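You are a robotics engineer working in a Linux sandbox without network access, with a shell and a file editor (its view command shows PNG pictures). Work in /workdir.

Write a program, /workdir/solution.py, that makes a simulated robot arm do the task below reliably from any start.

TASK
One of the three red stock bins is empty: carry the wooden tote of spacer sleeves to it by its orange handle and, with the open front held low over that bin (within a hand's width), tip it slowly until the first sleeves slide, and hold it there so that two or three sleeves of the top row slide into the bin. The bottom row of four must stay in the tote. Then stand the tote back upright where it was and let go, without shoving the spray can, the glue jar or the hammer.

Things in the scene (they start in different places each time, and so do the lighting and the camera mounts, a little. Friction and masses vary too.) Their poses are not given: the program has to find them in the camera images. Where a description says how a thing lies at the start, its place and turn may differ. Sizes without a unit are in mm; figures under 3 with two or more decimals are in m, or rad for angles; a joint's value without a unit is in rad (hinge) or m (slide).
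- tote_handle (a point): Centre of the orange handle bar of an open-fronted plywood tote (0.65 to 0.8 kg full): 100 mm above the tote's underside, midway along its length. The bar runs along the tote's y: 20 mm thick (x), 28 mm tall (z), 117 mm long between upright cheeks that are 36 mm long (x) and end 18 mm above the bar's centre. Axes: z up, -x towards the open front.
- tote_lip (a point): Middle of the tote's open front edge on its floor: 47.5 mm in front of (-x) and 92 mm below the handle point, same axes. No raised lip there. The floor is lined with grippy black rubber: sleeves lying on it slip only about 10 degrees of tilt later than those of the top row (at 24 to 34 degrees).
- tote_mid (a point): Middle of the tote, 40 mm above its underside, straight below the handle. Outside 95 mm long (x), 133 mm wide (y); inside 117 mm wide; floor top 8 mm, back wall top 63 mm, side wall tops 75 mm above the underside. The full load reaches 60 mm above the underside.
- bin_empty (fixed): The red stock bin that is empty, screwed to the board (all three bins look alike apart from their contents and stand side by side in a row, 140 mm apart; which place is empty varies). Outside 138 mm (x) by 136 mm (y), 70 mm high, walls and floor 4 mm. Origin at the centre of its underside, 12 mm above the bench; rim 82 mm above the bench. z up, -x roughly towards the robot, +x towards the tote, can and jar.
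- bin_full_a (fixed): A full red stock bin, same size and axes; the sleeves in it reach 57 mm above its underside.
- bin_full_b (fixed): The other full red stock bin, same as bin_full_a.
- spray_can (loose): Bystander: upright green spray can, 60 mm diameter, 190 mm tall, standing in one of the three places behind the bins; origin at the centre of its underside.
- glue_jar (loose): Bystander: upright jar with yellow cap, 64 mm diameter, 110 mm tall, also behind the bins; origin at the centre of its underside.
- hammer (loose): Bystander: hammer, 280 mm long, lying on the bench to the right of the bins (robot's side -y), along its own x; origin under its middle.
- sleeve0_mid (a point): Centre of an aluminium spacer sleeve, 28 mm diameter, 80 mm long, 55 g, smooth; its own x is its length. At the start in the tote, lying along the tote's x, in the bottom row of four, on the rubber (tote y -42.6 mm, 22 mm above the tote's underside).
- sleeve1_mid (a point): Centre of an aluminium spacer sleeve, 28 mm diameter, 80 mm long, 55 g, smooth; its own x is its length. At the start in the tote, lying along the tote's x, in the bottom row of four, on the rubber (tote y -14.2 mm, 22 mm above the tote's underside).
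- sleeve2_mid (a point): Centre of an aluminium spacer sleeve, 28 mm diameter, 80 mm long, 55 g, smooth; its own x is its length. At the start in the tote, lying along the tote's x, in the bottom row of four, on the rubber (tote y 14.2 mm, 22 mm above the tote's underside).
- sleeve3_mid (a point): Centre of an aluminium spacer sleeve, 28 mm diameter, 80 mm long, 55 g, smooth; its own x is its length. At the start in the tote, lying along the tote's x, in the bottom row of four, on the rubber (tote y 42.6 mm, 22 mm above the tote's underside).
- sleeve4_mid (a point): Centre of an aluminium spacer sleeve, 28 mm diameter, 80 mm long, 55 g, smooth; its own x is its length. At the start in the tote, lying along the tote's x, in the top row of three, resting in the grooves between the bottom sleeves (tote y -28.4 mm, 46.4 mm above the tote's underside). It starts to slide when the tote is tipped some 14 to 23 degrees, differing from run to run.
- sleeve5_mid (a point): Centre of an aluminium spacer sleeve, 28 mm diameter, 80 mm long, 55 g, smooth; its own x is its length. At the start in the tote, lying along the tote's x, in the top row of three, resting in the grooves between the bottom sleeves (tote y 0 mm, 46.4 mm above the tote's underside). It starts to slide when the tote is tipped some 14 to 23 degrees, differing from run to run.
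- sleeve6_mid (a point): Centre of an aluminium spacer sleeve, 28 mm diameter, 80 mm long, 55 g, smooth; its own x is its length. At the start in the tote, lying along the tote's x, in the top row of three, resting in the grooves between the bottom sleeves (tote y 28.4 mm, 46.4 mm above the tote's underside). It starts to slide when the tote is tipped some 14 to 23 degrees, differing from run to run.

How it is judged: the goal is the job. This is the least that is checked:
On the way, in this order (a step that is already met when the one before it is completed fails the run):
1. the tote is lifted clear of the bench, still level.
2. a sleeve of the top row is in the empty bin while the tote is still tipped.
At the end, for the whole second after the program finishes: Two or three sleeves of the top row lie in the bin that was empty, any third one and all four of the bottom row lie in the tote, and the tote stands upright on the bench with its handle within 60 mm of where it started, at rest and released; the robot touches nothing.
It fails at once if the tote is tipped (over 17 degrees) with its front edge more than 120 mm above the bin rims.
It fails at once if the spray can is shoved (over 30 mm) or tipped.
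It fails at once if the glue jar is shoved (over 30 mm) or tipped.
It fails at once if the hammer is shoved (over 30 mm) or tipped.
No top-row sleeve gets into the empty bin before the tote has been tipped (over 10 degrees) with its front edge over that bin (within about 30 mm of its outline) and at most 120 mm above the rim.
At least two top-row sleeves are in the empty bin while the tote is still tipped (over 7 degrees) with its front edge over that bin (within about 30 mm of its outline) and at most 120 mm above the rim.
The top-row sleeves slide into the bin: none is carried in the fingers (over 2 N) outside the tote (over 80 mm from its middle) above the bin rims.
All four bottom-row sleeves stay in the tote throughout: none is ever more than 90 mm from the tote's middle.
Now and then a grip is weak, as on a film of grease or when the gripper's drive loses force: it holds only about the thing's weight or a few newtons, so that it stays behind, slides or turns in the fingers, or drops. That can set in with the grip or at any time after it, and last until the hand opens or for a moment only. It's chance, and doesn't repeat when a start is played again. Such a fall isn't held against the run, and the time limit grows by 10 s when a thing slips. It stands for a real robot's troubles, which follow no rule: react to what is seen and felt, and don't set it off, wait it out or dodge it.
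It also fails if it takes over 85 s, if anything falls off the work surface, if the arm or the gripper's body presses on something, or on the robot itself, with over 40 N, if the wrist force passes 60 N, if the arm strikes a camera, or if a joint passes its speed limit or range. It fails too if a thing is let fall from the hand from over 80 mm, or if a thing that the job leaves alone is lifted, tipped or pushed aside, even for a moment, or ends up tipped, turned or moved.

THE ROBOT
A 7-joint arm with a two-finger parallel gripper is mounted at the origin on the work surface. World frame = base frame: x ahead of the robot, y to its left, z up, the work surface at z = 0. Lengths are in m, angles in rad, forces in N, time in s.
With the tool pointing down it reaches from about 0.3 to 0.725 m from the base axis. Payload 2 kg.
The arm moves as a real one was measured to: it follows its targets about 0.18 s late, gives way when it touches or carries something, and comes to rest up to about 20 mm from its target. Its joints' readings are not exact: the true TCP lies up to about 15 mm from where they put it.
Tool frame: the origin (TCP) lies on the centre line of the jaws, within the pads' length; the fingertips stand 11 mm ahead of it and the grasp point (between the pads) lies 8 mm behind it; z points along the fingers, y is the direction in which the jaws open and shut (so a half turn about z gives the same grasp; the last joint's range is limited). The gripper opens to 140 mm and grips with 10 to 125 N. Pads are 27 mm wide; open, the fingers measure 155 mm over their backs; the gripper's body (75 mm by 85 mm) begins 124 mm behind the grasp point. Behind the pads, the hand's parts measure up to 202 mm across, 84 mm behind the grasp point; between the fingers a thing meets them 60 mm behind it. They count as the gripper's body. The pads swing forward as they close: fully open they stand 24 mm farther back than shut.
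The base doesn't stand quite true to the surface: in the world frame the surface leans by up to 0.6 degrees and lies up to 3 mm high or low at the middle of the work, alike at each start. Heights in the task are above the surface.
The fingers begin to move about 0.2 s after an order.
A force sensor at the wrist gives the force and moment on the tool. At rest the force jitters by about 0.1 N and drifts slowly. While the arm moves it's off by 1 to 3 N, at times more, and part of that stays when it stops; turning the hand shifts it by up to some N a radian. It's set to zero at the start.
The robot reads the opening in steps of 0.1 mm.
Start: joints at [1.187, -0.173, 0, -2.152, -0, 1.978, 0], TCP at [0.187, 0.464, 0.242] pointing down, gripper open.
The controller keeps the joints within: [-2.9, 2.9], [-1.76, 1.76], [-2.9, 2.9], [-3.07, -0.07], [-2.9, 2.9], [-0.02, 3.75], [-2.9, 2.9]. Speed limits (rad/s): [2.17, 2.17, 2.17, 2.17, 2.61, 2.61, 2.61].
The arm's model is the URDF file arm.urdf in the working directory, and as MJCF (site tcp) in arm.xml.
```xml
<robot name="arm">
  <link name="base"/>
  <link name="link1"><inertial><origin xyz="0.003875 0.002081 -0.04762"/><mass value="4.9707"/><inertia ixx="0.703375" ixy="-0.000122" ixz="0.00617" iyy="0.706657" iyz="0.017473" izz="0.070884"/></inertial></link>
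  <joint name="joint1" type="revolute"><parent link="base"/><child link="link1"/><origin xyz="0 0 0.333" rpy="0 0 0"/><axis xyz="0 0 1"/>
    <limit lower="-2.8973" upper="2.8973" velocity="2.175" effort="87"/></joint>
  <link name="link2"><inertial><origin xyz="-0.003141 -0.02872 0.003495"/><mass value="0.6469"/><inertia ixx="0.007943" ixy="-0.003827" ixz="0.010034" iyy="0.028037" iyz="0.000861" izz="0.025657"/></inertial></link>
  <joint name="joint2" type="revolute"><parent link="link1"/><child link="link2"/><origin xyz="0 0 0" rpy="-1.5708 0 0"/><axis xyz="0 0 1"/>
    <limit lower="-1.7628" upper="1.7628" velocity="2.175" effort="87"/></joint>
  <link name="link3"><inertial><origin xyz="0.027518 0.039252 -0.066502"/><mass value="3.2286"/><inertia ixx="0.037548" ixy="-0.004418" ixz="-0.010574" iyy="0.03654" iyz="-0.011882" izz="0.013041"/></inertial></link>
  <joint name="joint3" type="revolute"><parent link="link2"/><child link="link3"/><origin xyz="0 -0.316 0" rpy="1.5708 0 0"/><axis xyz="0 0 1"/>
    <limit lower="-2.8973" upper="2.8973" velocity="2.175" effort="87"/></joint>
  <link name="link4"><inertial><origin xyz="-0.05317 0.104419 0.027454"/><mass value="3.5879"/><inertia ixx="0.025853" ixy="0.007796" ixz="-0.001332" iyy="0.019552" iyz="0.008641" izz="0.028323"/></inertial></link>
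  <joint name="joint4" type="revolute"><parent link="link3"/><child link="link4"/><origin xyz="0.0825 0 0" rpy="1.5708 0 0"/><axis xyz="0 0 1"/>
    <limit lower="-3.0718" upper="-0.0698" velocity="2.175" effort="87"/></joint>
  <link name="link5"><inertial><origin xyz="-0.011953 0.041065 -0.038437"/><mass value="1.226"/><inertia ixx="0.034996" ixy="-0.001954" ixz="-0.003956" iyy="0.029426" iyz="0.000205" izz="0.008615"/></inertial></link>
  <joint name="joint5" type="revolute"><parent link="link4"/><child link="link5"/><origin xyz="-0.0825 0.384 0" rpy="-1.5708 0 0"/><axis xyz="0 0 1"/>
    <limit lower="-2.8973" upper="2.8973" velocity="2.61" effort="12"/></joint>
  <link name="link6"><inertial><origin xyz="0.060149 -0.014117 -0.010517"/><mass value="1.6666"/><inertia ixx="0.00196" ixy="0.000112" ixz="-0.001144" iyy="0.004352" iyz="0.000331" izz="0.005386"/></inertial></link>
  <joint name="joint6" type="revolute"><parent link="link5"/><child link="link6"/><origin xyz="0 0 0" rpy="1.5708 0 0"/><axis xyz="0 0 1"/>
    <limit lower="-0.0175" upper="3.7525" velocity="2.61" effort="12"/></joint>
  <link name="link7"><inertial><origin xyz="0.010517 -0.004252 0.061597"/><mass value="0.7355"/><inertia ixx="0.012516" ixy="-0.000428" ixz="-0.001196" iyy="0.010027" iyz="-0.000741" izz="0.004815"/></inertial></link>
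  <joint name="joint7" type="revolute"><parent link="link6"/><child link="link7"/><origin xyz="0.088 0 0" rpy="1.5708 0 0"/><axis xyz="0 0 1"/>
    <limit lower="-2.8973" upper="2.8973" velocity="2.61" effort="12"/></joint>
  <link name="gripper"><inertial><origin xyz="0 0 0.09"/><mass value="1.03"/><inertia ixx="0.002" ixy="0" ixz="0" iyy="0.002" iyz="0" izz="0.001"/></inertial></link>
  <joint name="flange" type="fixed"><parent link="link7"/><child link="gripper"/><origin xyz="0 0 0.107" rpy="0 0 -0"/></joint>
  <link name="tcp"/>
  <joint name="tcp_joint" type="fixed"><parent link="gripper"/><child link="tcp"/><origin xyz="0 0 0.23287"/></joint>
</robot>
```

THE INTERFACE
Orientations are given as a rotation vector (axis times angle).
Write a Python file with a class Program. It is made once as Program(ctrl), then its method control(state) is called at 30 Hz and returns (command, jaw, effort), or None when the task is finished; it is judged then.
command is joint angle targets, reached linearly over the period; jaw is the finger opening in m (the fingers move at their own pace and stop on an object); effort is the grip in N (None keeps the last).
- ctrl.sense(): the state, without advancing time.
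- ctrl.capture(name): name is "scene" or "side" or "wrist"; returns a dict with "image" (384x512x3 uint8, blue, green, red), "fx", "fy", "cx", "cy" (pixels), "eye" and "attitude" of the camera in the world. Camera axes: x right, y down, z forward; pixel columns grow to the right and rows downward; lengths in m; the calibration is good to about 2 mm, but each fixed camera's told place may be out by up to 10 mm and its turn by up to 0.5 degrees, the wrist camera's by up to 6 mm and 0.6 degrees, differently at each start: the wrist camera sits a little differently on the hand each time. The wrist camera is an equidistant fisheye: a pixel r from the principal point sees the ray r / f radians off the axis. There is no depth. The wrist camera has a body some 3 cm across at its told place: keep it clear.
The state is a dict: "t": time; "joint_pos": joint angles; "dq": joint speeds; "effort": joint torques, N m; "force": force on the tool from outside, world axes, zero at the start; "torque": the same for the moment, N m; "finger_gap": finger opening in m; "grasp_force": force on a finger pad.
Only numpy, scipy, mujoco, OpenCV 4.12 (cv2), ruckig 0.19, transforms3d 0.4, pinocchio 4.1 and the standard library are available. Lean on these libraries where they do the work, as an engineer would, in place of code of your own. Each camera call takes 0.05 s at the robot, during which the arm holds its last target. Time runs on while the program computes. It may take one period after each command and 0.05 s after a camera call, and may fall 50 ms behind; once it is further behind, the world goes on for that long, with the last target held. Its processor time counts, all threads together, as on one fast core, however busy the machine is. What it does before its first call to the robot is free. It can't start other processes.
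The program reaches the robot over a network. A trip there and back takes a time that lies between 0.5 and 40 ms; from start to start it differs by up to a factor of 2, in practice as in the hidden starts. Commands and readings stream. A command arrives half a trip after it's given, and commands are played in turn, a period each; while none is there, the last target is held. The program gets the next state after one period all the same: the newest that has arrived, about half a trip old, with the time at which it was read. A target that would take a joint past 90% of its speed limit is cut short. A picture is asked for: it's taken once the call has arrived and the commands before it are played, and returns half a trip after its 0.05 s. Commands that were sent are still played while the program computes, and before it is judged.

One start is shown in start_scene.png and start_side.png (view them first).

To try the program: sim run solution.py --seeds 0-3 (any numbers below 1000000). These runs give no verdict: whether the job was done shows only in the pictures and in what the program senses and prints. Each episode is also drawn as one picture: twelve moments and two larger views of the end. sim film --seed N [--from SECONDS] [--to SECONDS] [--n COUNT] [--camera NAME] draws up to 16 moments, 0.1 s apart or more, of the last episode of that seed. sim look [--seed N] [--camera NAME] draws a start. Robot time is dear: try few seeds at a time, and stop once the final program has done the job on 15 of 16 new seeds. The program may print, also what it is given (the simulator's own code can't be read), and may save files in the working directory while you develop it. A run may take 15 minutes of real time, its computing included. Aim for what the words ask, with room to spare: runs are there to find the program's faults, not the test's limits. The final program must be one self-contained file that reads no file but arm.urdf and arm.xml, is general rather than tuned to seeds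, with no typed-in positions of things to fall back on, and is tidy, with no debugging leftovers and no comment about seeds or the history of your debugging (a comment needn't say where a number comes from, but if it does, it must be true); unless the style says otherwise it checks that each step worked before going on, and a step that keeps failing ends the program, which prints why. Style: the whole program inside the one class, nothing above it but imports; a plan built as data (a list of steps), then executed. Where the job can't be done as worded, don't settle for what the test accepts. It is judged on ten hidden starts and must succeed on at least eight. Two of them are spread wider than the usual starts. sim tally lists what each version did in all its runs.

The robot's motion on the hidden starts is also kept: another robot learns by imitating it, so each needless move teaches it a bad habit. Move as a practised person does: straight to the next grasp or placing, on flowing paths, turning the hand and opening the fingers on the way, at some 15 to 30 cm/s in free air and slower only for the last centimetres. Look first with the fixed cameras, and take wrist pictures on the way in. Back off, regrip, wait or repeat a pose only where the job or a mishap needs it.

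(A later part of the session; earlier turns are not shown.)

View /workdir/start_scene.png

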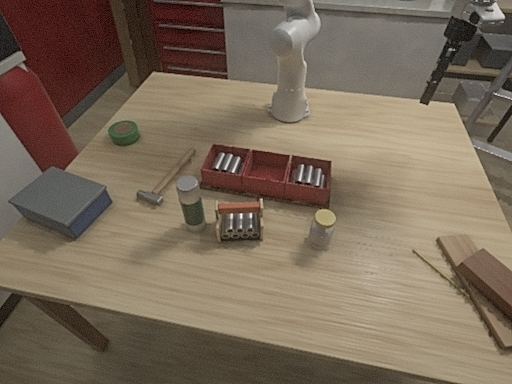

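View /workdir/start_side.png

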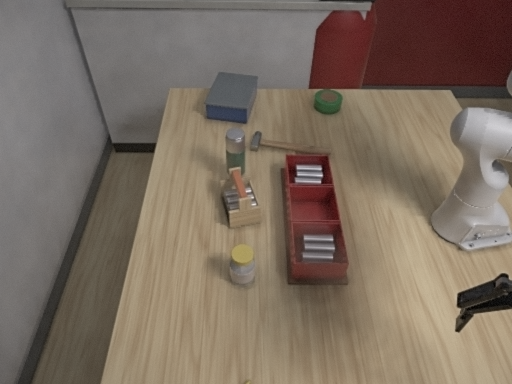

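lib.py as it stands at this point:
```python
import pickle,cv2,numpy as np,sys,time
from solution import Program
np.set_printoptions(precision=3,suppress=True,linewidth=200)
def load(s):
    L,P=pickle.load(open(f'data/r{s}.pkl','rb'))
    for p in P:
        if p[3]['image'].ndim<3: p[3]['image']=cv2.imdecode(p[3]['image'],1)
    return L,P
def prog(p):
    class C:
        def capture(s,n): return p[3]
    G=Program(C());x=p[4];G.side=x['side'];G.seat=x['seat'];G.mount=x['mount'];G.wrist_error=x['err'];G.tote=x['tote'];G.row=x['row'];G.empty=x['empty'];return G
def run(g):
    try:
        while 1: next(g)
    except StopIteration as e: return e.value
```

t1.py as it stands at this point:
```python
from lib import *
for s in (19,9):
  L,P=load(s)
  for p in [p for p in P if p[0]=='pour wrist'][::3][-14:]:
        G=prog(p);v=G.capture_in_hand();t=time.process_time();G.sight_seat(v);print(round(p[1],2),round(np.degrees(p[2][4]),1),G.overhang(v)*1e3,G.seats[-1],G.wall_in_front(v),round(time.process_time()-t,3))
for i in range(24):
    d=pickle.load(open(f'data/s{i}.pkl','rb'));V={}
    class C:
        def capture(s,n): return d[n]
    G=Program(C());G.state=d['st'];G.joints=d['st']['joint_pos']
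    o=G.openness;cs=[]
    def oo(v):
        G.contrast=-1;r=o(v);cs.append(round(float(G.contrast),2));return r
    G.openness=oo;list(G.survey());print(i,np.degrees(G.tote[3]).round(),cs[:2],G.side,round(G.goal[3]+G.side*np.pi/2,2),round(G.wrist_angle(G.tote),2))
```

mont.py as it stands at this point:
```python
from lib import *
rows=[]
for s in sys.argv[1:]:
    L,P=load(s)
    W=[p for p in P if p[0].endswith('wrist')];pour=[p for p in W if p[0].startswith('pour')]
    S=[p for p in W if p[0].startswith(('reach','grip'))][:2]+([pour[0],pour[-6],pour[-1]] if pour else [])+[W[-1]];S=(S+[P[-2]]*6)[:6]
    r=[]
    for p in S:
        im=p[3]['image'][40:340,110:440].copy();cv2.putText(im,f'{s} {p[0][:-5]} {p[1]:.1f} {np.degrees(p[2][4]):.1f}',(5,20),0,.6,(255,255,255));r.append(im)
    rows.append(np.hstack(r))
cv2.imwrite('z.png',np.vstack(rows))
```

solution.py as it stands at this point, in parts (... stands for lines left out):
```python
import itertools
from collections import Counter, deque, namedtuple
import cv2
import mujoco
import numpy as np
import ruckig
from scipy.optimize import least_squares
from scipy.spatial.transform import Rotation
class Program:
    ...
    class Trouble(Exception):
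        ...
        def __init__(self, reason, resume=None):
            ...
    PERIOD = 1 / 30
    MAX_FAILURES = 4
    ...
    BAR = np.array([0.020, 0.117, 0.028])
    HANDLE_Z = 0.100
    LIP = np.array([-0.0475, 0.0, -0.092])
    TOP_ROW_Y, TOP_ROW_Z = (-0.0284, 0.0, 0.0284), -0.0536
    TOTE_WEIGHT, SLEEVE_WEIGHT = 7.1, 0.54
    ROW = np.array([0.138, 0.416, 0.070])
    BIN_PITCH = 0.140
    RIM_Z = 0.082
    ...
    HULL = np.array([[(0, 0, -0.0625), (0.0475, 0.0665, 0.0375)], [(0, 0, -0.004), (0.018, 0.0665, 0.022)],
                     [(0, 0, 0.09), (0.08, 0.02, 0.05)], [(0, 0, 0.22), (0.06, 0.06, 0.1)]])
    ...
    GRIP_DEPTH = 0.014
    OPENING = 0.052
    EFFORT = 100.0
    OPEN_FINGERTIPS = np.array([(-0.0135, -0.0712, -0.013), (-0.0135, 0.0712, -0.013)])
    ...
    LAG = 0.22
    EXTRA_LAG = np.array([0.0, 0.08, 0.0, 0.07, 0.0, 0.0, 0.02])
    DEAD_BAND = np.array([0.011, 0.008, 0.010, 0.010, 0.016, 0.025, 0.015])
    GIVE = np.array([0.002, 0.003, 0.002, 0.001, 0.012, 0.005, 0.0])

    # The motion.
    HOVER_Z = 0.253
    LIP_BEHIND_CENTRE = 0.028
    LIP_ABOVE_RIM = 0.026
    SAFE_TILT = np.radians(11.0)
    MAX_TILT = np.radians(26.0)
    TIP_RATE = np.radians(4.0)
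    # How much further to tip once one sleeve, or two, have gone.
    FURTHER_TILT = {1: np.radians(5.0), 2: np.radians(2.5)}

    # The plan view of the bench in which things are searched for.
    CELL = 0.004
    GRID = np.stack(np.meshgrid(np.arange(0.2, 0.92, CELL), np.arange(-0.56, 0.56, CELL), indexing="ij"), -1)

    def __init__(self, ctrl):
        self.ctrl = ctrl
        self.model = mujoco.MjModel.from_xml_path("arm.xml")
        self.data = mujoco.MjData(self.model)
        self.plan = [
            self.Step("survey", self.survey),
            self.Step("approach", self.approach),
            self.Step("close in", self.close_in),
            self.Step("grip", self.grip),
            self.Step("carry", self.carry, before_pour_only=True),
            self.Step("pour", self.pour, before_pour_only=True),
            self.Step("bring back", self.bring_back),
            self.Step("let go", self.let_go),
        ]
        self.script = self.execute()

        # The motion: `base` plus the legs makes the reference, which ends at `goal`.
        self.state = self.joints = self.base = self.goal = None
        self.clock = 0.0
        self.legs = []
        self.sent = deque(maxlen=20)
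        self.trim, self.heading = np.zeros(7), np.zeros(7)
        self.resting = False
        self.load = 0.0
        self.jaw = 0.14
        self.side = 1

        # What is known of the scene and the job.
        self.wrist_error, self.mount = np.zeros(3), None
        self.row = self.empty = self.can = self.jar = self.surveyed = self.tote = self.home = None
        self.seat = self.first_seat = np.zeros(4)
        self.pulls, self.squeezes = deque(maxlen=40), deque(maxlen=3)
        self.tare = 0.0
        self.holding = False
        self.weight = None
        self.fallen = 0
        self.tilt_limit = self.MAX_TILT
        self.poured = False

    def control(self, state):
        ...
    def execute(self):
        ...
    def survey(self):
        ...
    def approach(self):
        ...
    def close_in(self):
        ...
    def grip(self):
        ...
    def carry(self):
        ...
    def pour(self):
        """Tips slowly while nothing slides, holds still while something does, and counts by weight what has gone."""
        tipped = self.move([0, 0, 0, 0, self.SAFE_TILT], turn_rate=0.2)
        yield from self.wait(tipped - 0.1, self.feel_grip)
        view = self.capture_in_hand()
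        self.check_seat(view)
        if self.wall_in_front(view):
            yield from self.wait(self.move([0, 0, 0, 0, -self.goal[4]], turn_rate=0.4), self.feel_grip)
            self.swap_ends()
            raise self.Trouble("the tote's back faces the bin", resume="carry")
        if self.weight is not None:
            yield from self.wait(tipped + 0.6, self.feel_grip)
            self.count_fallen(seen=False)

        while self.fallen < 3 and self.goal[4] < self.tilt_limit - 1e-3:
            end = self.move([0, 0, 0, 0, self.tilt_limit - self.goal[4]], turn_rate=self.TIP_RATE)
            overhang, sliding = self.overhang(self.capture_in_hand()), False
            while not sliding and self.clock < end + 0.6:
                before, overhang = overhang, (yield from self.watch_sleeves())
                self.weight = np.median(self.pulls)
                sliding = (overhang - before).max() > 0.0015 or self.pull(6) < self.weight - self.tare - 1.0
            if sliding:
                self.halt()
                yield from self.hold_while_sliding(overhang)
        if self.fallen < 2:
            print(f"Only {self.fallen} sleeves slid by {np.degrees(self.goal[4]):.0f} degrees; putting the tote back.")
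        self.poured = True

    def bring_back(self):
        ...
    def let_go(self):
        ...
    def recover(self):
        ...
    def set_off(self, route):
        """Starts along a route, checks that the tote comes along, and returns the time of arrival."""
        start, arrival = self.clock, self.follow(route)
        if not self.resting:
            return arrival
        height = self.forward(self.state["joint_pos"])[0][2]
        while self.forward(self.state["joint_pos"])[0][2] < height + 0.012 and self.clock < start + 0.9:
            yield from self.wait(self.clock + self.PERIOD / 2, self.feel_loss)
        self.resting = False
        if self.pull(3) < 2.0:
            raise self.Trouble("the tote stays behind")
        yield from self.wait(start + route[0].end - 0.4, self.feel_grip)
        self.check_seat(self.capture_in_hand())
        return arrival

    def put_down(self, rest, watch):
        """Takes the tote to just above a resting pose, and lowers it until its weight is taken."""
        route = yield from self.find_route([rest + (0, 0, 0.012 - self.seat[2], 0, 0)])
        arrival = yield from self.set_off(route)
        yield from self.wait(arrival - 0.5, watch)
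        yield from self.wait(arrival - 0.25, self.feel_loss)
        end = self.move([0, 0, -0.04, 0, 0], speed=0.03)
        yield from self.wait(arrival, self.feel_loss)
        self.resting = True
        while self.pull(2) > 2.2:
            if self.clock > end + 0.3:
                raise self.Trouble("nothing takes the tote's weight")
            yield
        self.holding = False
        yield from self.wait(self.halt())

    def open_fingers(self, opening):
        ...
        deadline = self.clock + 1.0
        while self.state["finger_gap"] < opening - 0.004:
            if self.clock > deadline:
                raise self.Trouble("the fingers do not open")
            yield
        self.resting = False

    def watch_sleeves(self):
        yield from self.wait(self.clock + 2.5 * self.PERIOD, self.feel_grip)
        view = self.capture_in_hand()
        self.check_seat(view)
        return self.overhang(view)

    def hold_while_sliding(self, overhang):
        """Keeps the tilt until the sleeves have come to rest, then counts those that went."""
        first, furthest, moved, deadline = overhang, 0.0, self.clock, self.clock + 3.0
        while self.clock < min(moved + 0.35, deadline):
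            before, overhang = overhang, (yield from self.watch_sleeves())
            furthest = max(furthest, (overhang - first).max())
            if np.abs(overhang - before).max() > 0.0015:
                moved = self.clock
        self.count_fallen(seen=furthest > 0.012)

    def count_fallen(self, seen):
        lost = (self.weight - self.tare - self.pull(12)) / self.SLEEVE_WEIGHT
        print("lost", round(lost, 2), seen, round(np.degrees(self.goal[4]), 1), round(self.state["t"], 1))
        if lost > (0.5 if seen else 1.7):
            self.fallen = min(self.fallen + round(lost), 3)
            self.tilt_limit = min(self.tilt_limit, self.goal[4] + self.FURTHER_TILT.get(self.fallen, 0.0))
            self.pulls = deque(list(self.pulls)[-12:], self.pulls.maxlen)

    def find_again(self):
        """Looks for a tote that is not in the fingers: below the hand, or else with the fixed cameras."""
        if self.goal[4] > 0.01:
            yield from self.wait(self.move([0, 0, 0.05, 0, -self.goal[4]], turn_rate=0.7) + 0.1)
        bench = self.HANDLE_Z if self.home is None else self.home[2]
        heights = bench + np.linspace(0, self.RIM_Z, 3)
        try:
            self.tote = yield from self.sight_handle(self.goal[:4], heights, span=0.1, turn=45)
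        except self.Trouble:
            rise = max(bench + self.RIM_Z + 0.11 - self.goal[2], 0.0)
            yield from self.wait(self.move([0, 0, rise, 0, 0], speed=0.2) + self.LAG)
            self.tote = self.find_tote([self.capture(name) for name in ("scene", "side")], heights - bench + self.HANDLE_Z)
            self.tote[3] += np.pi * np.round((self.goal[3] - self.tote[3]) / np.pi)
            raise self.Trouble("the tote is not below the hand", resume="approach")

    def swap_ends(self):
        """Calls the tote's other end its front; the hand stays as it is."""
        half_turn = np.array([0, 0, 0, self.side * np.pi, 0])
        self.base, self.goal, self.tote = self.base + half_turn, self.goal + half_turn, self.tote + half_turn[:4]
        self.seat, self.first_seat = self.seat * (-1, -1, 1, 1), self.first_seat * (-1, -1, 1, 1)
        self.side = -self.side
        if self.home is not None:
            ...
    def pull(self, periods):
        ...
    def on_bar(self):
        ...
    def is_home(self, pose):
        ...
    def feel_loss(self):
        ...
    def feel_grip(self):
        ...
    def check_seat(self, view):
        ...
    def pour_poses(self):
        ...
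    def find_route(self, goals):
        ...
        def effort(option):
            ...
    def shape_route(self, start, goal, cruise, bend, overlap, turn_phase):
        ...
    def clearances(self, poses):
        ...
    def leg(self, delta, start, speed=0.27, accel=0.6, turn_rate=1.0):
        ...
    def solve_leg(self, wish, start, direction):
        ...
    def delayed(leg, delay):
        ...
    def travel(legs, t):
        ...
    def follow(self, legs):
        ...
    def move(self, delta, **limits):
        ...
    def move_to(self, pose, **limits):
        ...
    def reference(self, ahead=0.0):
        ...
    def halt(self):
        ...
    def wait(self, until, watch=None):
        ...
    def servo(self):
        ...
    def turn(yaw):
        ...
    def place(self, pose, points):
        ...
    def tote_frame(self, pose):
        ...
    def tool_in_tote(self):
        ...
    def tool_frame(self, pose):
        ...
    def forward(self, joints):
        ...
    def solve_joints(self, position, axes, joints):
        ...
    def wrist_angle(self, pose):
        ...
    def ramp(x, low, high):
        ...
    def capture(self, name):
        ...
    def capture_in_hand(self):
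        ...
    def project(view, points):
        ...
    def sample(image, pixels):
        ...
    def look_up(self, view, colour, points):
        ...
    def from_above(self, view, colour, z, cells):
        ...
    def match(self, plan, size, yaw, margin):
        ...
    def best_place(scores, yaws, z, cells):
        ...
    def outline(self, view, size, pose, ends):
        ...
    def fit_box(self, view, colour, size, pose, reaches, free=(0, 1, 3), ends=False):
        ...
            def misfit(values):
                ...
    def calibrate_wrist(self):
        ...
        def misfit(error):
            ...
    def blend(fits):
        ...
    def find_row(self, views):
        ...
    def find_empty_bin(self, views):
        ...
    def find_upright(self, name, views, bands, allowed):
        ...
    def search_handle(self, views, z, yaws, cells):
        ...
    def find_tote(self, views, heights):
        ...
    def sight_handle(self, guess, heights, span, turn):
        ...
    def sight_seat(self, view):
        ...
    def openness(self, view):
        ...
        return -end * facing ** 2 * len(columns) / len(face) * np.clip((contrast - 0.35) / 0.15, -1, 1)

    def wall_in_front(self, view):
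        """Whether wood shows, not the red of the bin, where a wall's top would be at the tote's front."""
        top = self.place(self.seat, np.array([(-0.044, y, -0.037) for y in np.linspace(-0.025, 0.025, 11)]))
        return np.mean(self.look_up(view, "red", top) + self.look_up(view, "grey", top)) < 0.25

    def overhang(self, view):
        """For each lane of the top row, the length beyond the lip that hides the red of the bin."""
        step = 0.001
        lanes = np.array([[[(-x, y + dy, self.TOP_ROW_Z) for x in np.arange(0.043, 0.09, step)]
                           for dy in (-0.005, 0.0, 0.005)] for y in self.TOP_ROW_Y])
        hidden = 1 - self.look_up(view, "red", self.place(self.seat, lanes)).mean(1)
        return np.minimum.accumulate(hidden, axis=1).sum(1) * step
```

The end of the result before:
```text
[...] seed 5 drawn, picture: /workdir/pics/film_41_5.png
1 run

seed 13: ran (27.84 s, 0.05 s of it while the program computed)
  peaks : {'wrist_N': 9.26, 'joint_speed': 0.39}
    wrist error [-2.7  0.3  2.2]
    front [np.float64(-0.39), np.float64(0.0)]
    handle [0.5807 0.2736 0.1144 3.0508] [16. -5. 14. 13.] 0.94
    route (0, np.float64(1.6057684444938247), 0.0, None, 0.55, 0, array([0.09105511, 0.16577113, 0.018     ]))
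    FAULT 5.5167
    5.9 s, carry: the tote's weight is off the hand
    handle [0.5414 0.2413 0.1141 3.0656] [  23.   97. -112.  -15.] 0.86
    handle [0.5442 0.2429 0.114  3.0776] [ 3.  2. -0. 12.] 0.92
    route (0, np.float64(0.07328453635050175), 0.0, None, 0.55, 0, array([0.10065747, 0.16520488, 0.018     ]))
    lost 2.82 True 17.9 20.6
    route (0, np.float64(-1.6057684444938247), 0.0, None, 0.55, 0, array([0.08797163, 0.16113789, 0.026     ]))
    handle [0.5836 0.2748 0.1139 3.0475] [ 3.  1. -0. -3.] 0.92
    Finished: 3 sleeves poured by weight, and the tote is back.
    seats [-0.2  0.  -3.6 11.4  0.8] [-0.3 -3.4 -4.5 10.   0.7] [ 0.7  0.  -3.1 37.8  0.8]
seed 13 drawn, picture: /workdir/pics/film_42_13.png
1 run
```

```bash
cd /workdir; cat > strip.py <<'E'
from lib import *
L,P=load(sys.argv[1]);a,b,n=float(sys.argv[2]),float(sys.argv[3]),18
S=[p for p in P if a<=p[1]<=b];keep=[p for p in S if p[0]!='pour wrist'];po=[p for p in S if p[0]=='pour wrist']
S=sorted(keep+[po[i] for i in np.unique(np.linspace(0,len(po)-1,max(n-len(keep),2)).astype(int))] if po else keep,key=lambda p:p[1])[:n];r=[]
for p in S:
    im=p[3]['image'][40:340,100:420].copy();cv2.putText(im,f'{p[0][:-5]} {p[1]:.1f} {np.degrees(p[2][4]):.1f}',(5,20),0,.6,(255,255,255));r.append(im)
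r+=[r[0]*0]*(-len(r)%6);cv2.imwrite('z.png',np.vstack([np.hstack(r[k:k+6]) for k in range(0,len(r),6)]))
E
python strip.py 5 8.8 40; python pl.py data/r5.pkl;  python - <<'E'
from lib import *
L,P=load(4)
for l in L:
    if 4.7<l['t']<8.5 and int(l['t']*30)%3==0: print(round(l['t'],2),l['tag'],l['ref'][2].round(3),l['mp'][0][2].round(3),l['force'][2].round(1),l['finger_gap'],round(l['grasp_force']))
E
```

View /workdir/z.png

View /workdir/plot.png

```text
4.71 grip 0.113 0.103 0.1 0.052008000000000006 0
4.81 grip 0.113 0.102 0.1 0.044088 0
4.91 grip 0.113 0.101 7.4 0.018 100
5.12 carry 0.114 0.101 2.0 0.018 100
5.22 carry 0.115 0.1 -0.5 0.018 100
5.33 carry 0.121 0.101 -0.7 0.018 100
5.42 carry 0.132 0.105 -1.6 0.018 100
5.53 carry 0.148 0.118 -2.9 0.018 100
5.62 carry 0.166 0.135 -1.0 0.018 100
5.72 recover 0.184 0.154 0.9 0.018 100
5.83 recover 0.194 0.171 0.8 0.018 100
5.92 recover 0.197 0.183 0.8 0.018 100
6.03 recover 0.197 0.189 1.0 0.018 100
6.12 recover 0.197 0.188 -0.6 0.005412 0
6.22 recover 0.197 0.188 0.2 0.0 0
6.33 recover 0.197 0.188 0.3 0.0009240000000000001 0
6.42 recover 0.197 0.186 0.2 0.02442 0
6.61 recover 0.196 0.181 -0.0 0.027984000000000002 0
6.71 recover 0.191 0.178 -0.2 0.027984000000000002 0
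6.81 recover 0.183 0.176 0.2 0.027984000000000002 0
6.91 recover 0.175 0.17 0.9 0.027984000000000002 0
7.01 recover 0.167 0.16 0.5 0.027984000000000002 0
7.11 recover 0.159 0.15 -0.7 0.027984000000000002 0
7.21 recover 0.151 0.142 -0.3 0.027984000000000002 0
7.31 recover 0.143 0.137 0.2 0.027984000000000002 0
7.41 recover 0.135 0.132 -0.1 0.027984000000000002 0
7.51 recover 0.127 0.127 0.5 0.027984000000000002 0
7.61 recover 0.119 0.119 0.7 0.027984000000000002 0
7.71 recover 0.112 0.11 0.9 0.027984000000000002 0
7.81 recover 0.11 0.101 -0.6 0.027984000000000002 0
7.91 recover 0.109 0.094 -0.7 0.027984000000000002 0
8.01 grip 0.109 0.092 -0.7 0.027984000000000002 0
8.11 grip 0.109 0.093 -0.2 0.027984000000000002 0
8.21 grip 0.109 0.093 -0.4 0.027984000000000002 0
8.31 grip 0.109 0.093 -3.1 0.017556000000000002 99
```

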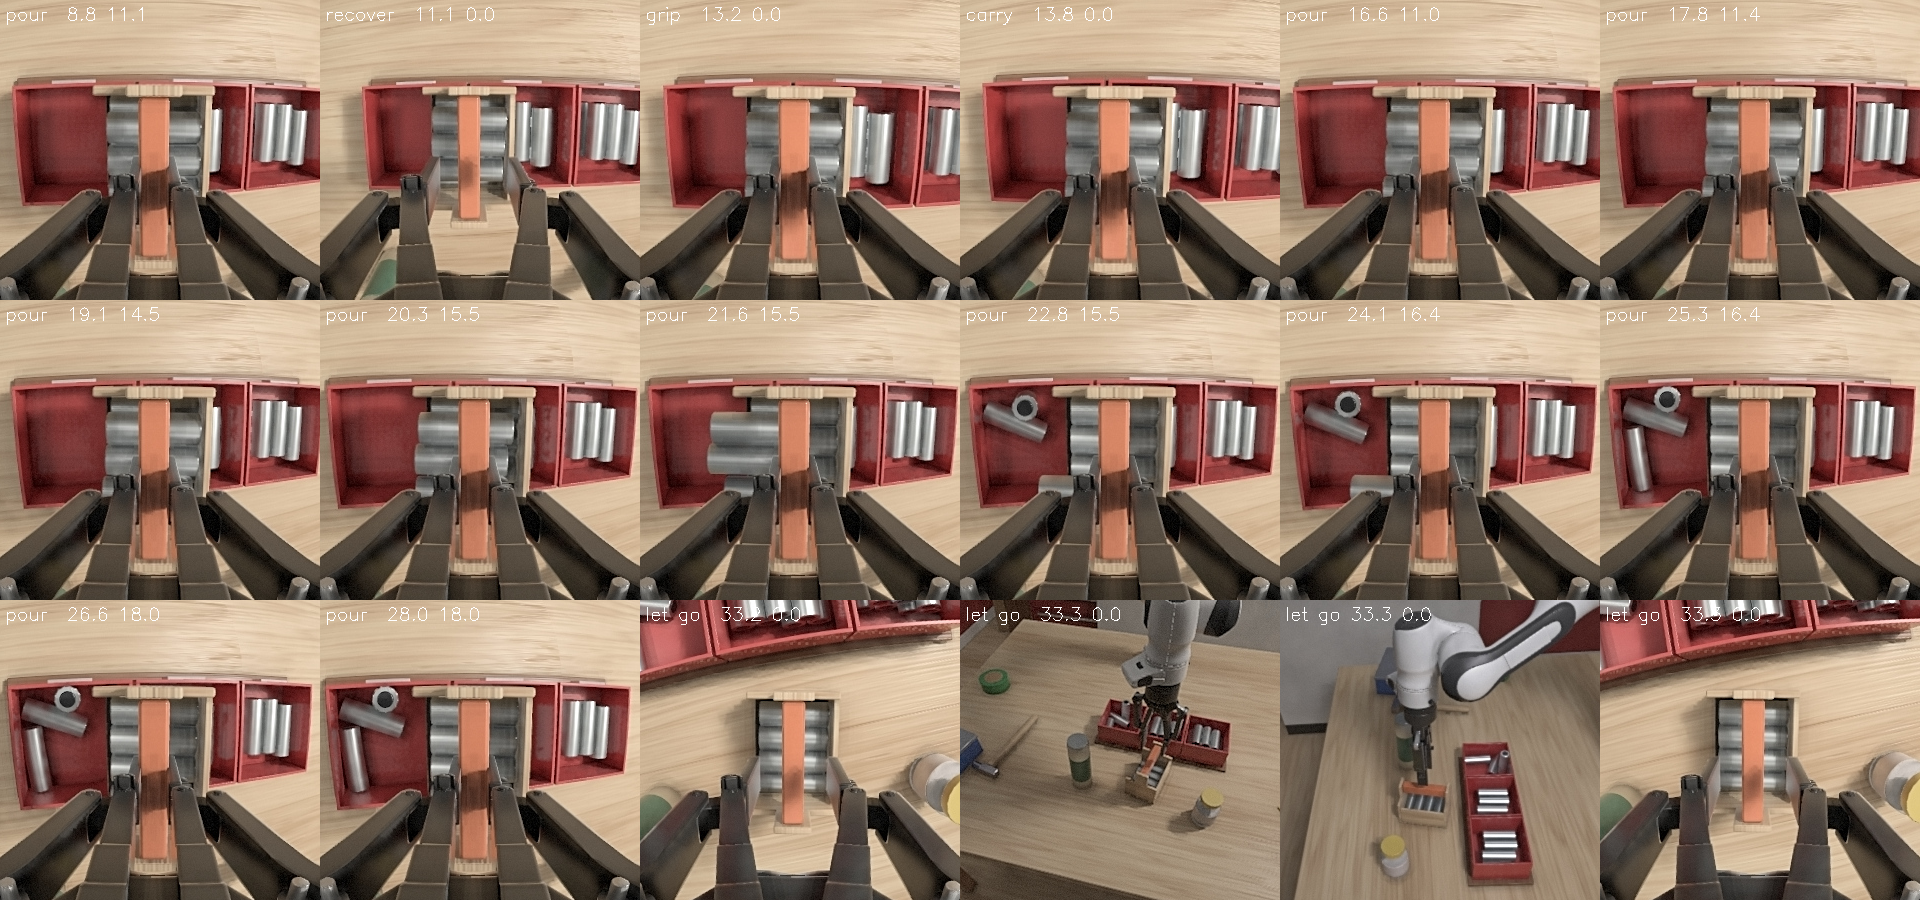

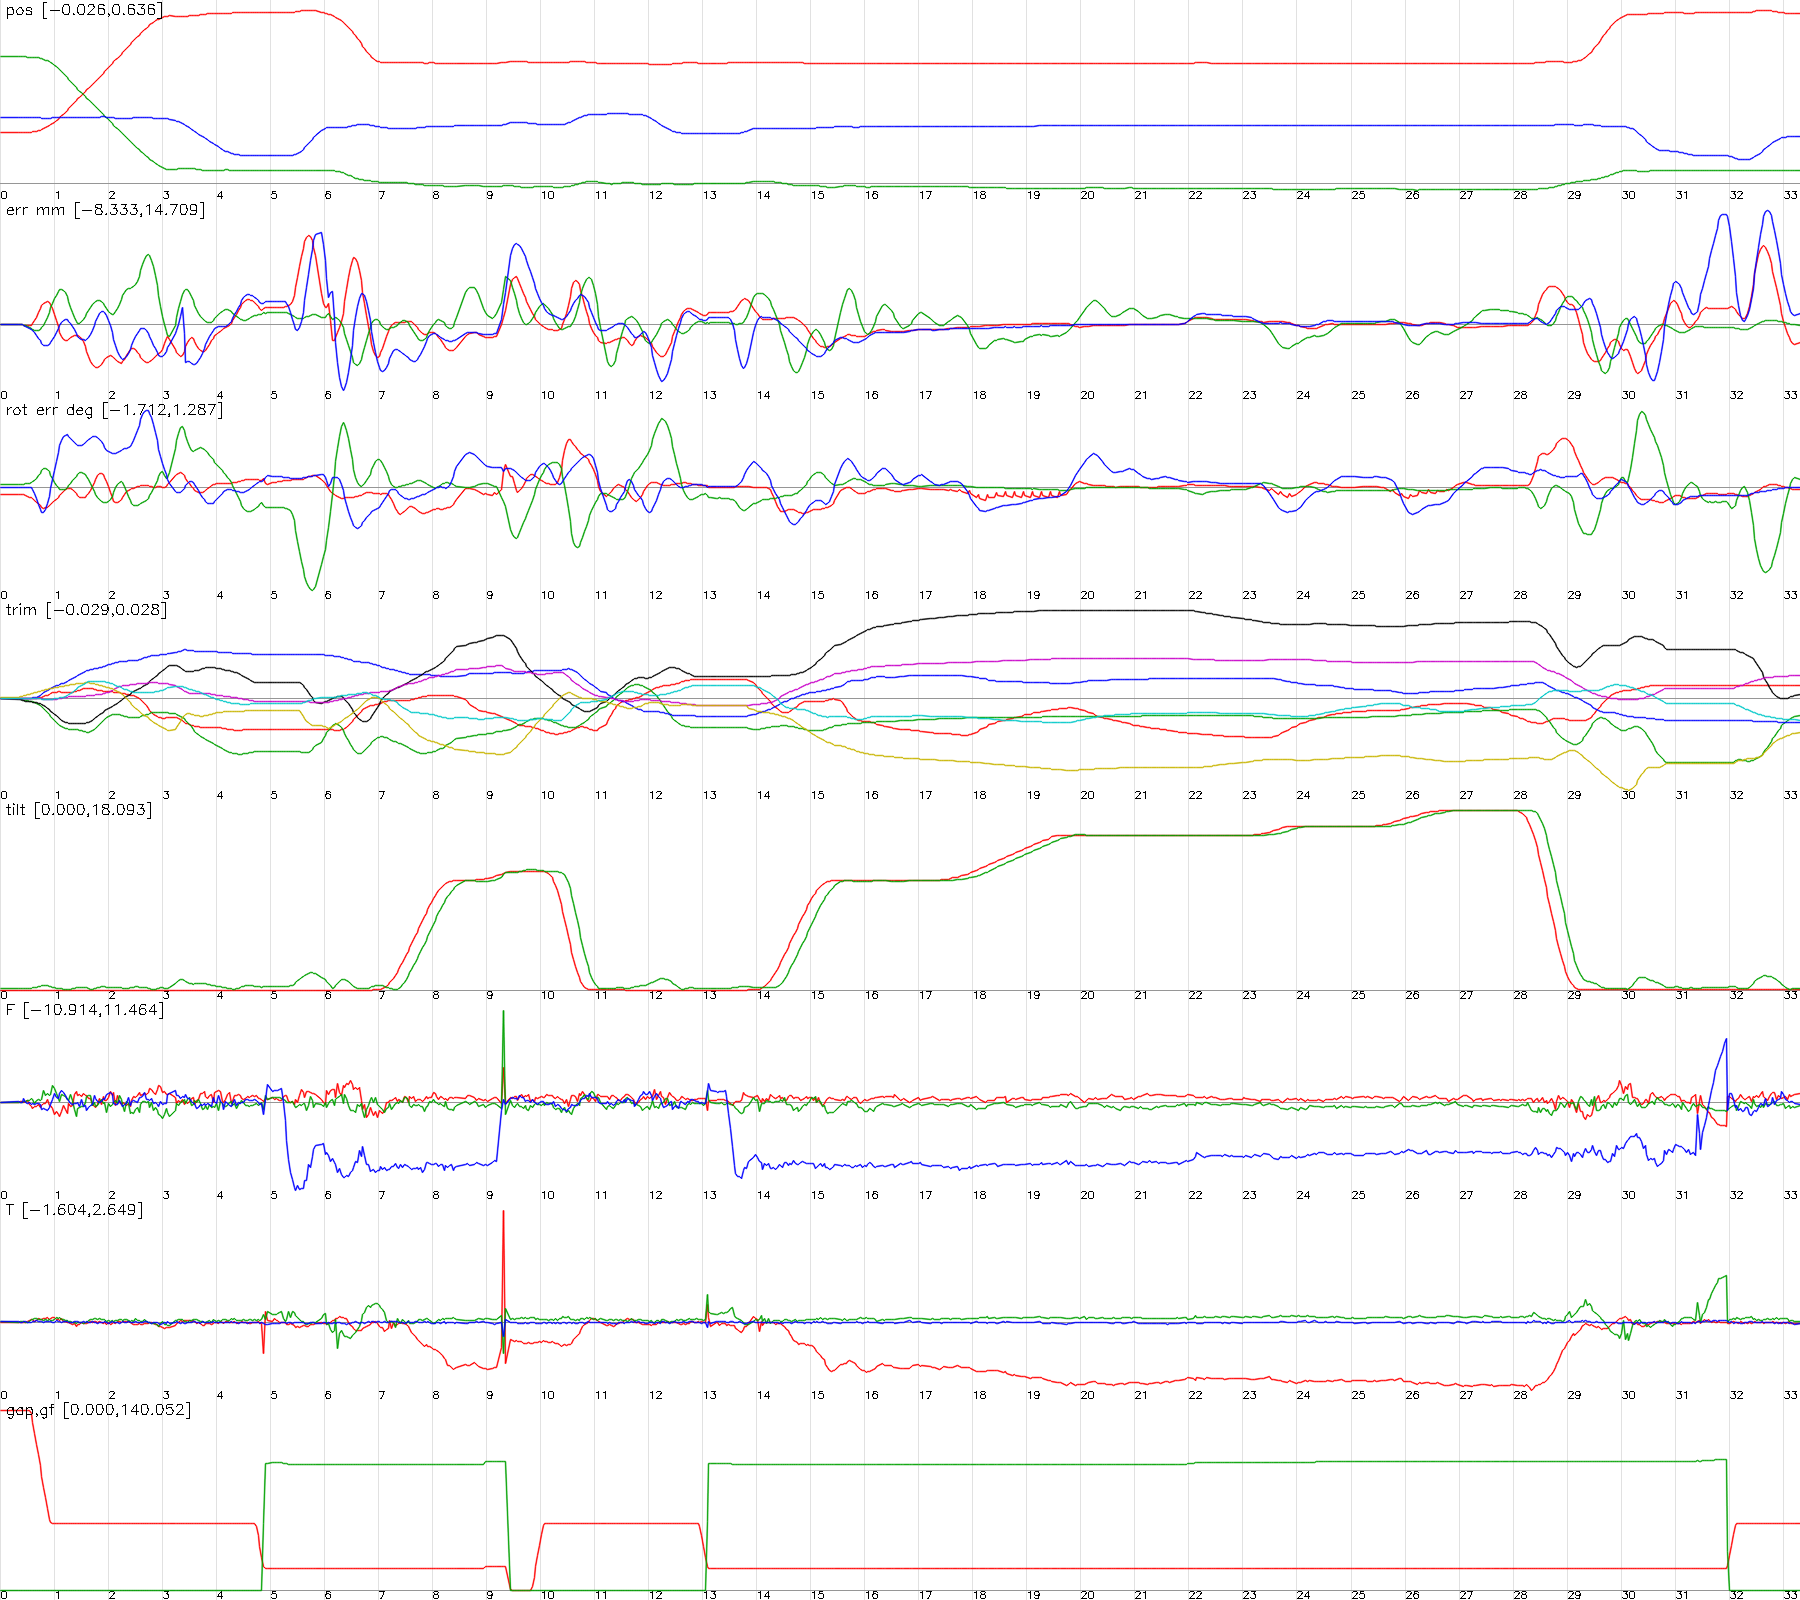

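```bash
cd /workdir; cat > t3.py <<'E'
from lib import *
ims=[]
for s in sys.argv[1:]:
    L,P=load(s);p=[p for p in P if p[0]=='pour wrist'][4];G=prog(p);v=G.capture('wrist')
    r=p[4]['row'];f,q=G.fit_box(v,'red',G.ROW,r,(14,8,3),free=(0,1,3),ends=True)
    print(s,((f-r)[:3]@G.turn(p[2][3]))[:2]*1e3,np.degrees(f[3]-r[3]).round(1),round(q,2),np.degrees(p[2][3]).round())
    im=v['image'].copy();c=np.array([(-.069,-.068,.035),(.069,-.068,.035),(.069,.068,.035),(-.069,.068,.035)])+(0,.14*G.empty,0)
    pts=np.vstack([np.linspace(c[k],c[(k+1)%4],14) for k in range(4)])
    for x in G.project(v,G.place(r,pts)): cv2.circle(im,tuple(x.round().astype(int)),1,(0,255,0),-1)
    ims.append(cv2.resize(im[60:300,100:420],None,fx=1.5,fy=1.5))
ims+=[ims[0]*0]*(-len(ims)%4)
cv2.imwrite('z.png',np.vstack([np.hstack(ims[k:k+4]) for k in range(0,len(ims),4)]))
E
python t3.py 2 3 4 5 9 13 16 19
python - <<'E'
s=open('solution.py').read()
def between(a,b,new):
    global s
    i=s.index(a);j=s.index(b,i) if b else len(s);s=s[:i]+new+s[j:]
def rep(a,b):
    global s
    assert s.count(a)==1,a;s=s.replace(a,b)
between('        tipped = self.move([0, 0, 0, 0, self.SAFE','        if self.fallen < 2:','''        tipped = self.move([0, 0, 0, 0, self.SAFE_TILT], turn_rate=0.2)
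        yield from self.wait(tipped - 0.35, self.feel_grip)
        if self.wall_in_front(self.capture_in_hand()):
            yield from self.wait(self.move([0, 0, 0, 0, -self.goal[4]], turn_rate=0.4), self.feel_grip)
            self.swap_ends()
            raise self.Trouble("the tote's back faces the bin", resume="carry")
        if self.weight is not None:
            # An earlier pour was cut short, and may have lost sleeves unseen.
            yield from self.wait(tipped + 0.6, self.feel_grip)
            self.count_fallen(seen=False)
        while self.fallen < 3 and self.goal[4] < self.tilt_limit - 1e-3:
            if (yield from self.tip_until_sliding()):
                yield from self.hold_while_sliding()
''')
between('    def watch_sleeves','    def find_again','''    def watch_sleeves(self):
        """Takes the next picture of the load, and returns how far each lane's overhang has grown since the last."""
        yield from self.wait(self.clock + 2.5 * self.PERIOD, self.feel_grip)
        view = self.capture_in_hand()
        self.check_seat(view)
        before, self.overhangs = self.overhangs, self.measure_overhangs(view)
        return self.overhangs - before

    def tip_until_sliding(self):
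        """Tips slowly towards the limit; stops and returns True once sleeves are seen to slide or felt to go."""
        end = self.move([0, 0, 0, 0, self.tilt_limit - self.goal[4]], turn_rate=self.TIP_RATE)
        yield from self.watch_sleeves()
        while self.clock < end + 0.5:
            growth = yield from self.watch_sleeves()
            self.weight = self.pull(self.pulls.maxlen)
            if growth.max() > self.SLIDE_STEP or self.pull(6) < self.weight - 2 * self.SLEEVE_WEIGHT:
                self.halt()
                return True
        return False

    def hold_while_sliding(self):
        """Keeps the tilt until the sleeves have come to rest, then counts those that went."""
        furthest, moved, deadline = self.overhangs, self.clock, self.clock + 3.0
        while self.clock < min(moved + 0.35, deadline):
            growth = yield from self.watch_sleeves()
            furthest = np.maximum(furthest, self.overhangs)
            if np.abs(growth).max() > self.SLIDE_STEP:
                moved = self.clock
        self.count_fallen(seen=np.any(furthest - self.overhangs > 0.018))

    def count_fallen(self, seen):
        """Counts sleeves by the weight lost: at least one if one was seen to go, and a lone one only then."""
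        lost = round((self.weight - self.pull(12)) / self.SLEEVE_WEIGHT)
        print("lost", round((self.weight - self.pull(12)) / self.SLEEVE_WEIGHT, 2), seen, round(np.degrees(self.goal[4]), 1), round(self.state["t"], 1))
        if seen or lost >= 2:
            self.fallen = min(self.fallen + max(lost, 1), 3)
            self.tilt_limit = min(self.tilt_limit, self.goal[4] + self.FURTHER_TILT.get(self.fallen, 0.0))
            self.weight = self.pull(12)
            self.pulls = deque(list(self.pulls)[-12:], self.pulls.maxlen)

''')
rep('    def overhang(self, view)','    def measure_overhangs(self, view)')
rep('self.place(self.seat, lanes)','self.place(self.first_seat, lanes)')
rep('        self.weight = None\n','        self.weight, self.overhangs = None, np.zeros(3)\n')
rep('''    # How much further''','''    # The growth of a sleeve's overhang from one picture to the next that counts as sliding.
    SLIDE_STEP = 0.002
    # How much further''')
rep('''        if self.pull(3) < 2.0:
            raise self.Trouble("the tote stays behind")
''','')
rep('''        self.holding = False
        yield from self.wait(self.halt())
''','''        self.holding = False
        self.halt()
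''')
rep('''        while self.forward(self.state["joint_pos"])[0][2] < height + 0.012 and self.clock < start + 0.9:
            yield from self.wait(self.clock + self.PERIOD / 2, self.feel_loss)
''','''        while self.forward(self.state["joint_pos"])[0][2] < height + 0.012 and self.clock < start + 0.9:
            self.feel_loss()
            yield
''')
rep('LIP_BEHIND_CENTRE = 0.028','LIP_BEHIND_CENTRE = 0.02')
open('solution.py','w').write(s)
E
```

View /workdir/z.png

```text
2 [-21.808 -15.109] 0.7 0.57 84.0
3 [101.864  -7.064] 1.4 0.54 -89.0
4 [-2.695  1.491] 1.7 0.67 84.0
5 [-2.071  2.365] 0.4 0.62 87.0
9 [ 6.057 -4.464] 1.0 0.44 94.0
13 [  4.998 -11.344] 1.8 0.39 176.0
16 [ 2.794 -5.963] 1.2 0.58 -2.0
19 [0.737 7.519] 0.7 0.42 174.0
```

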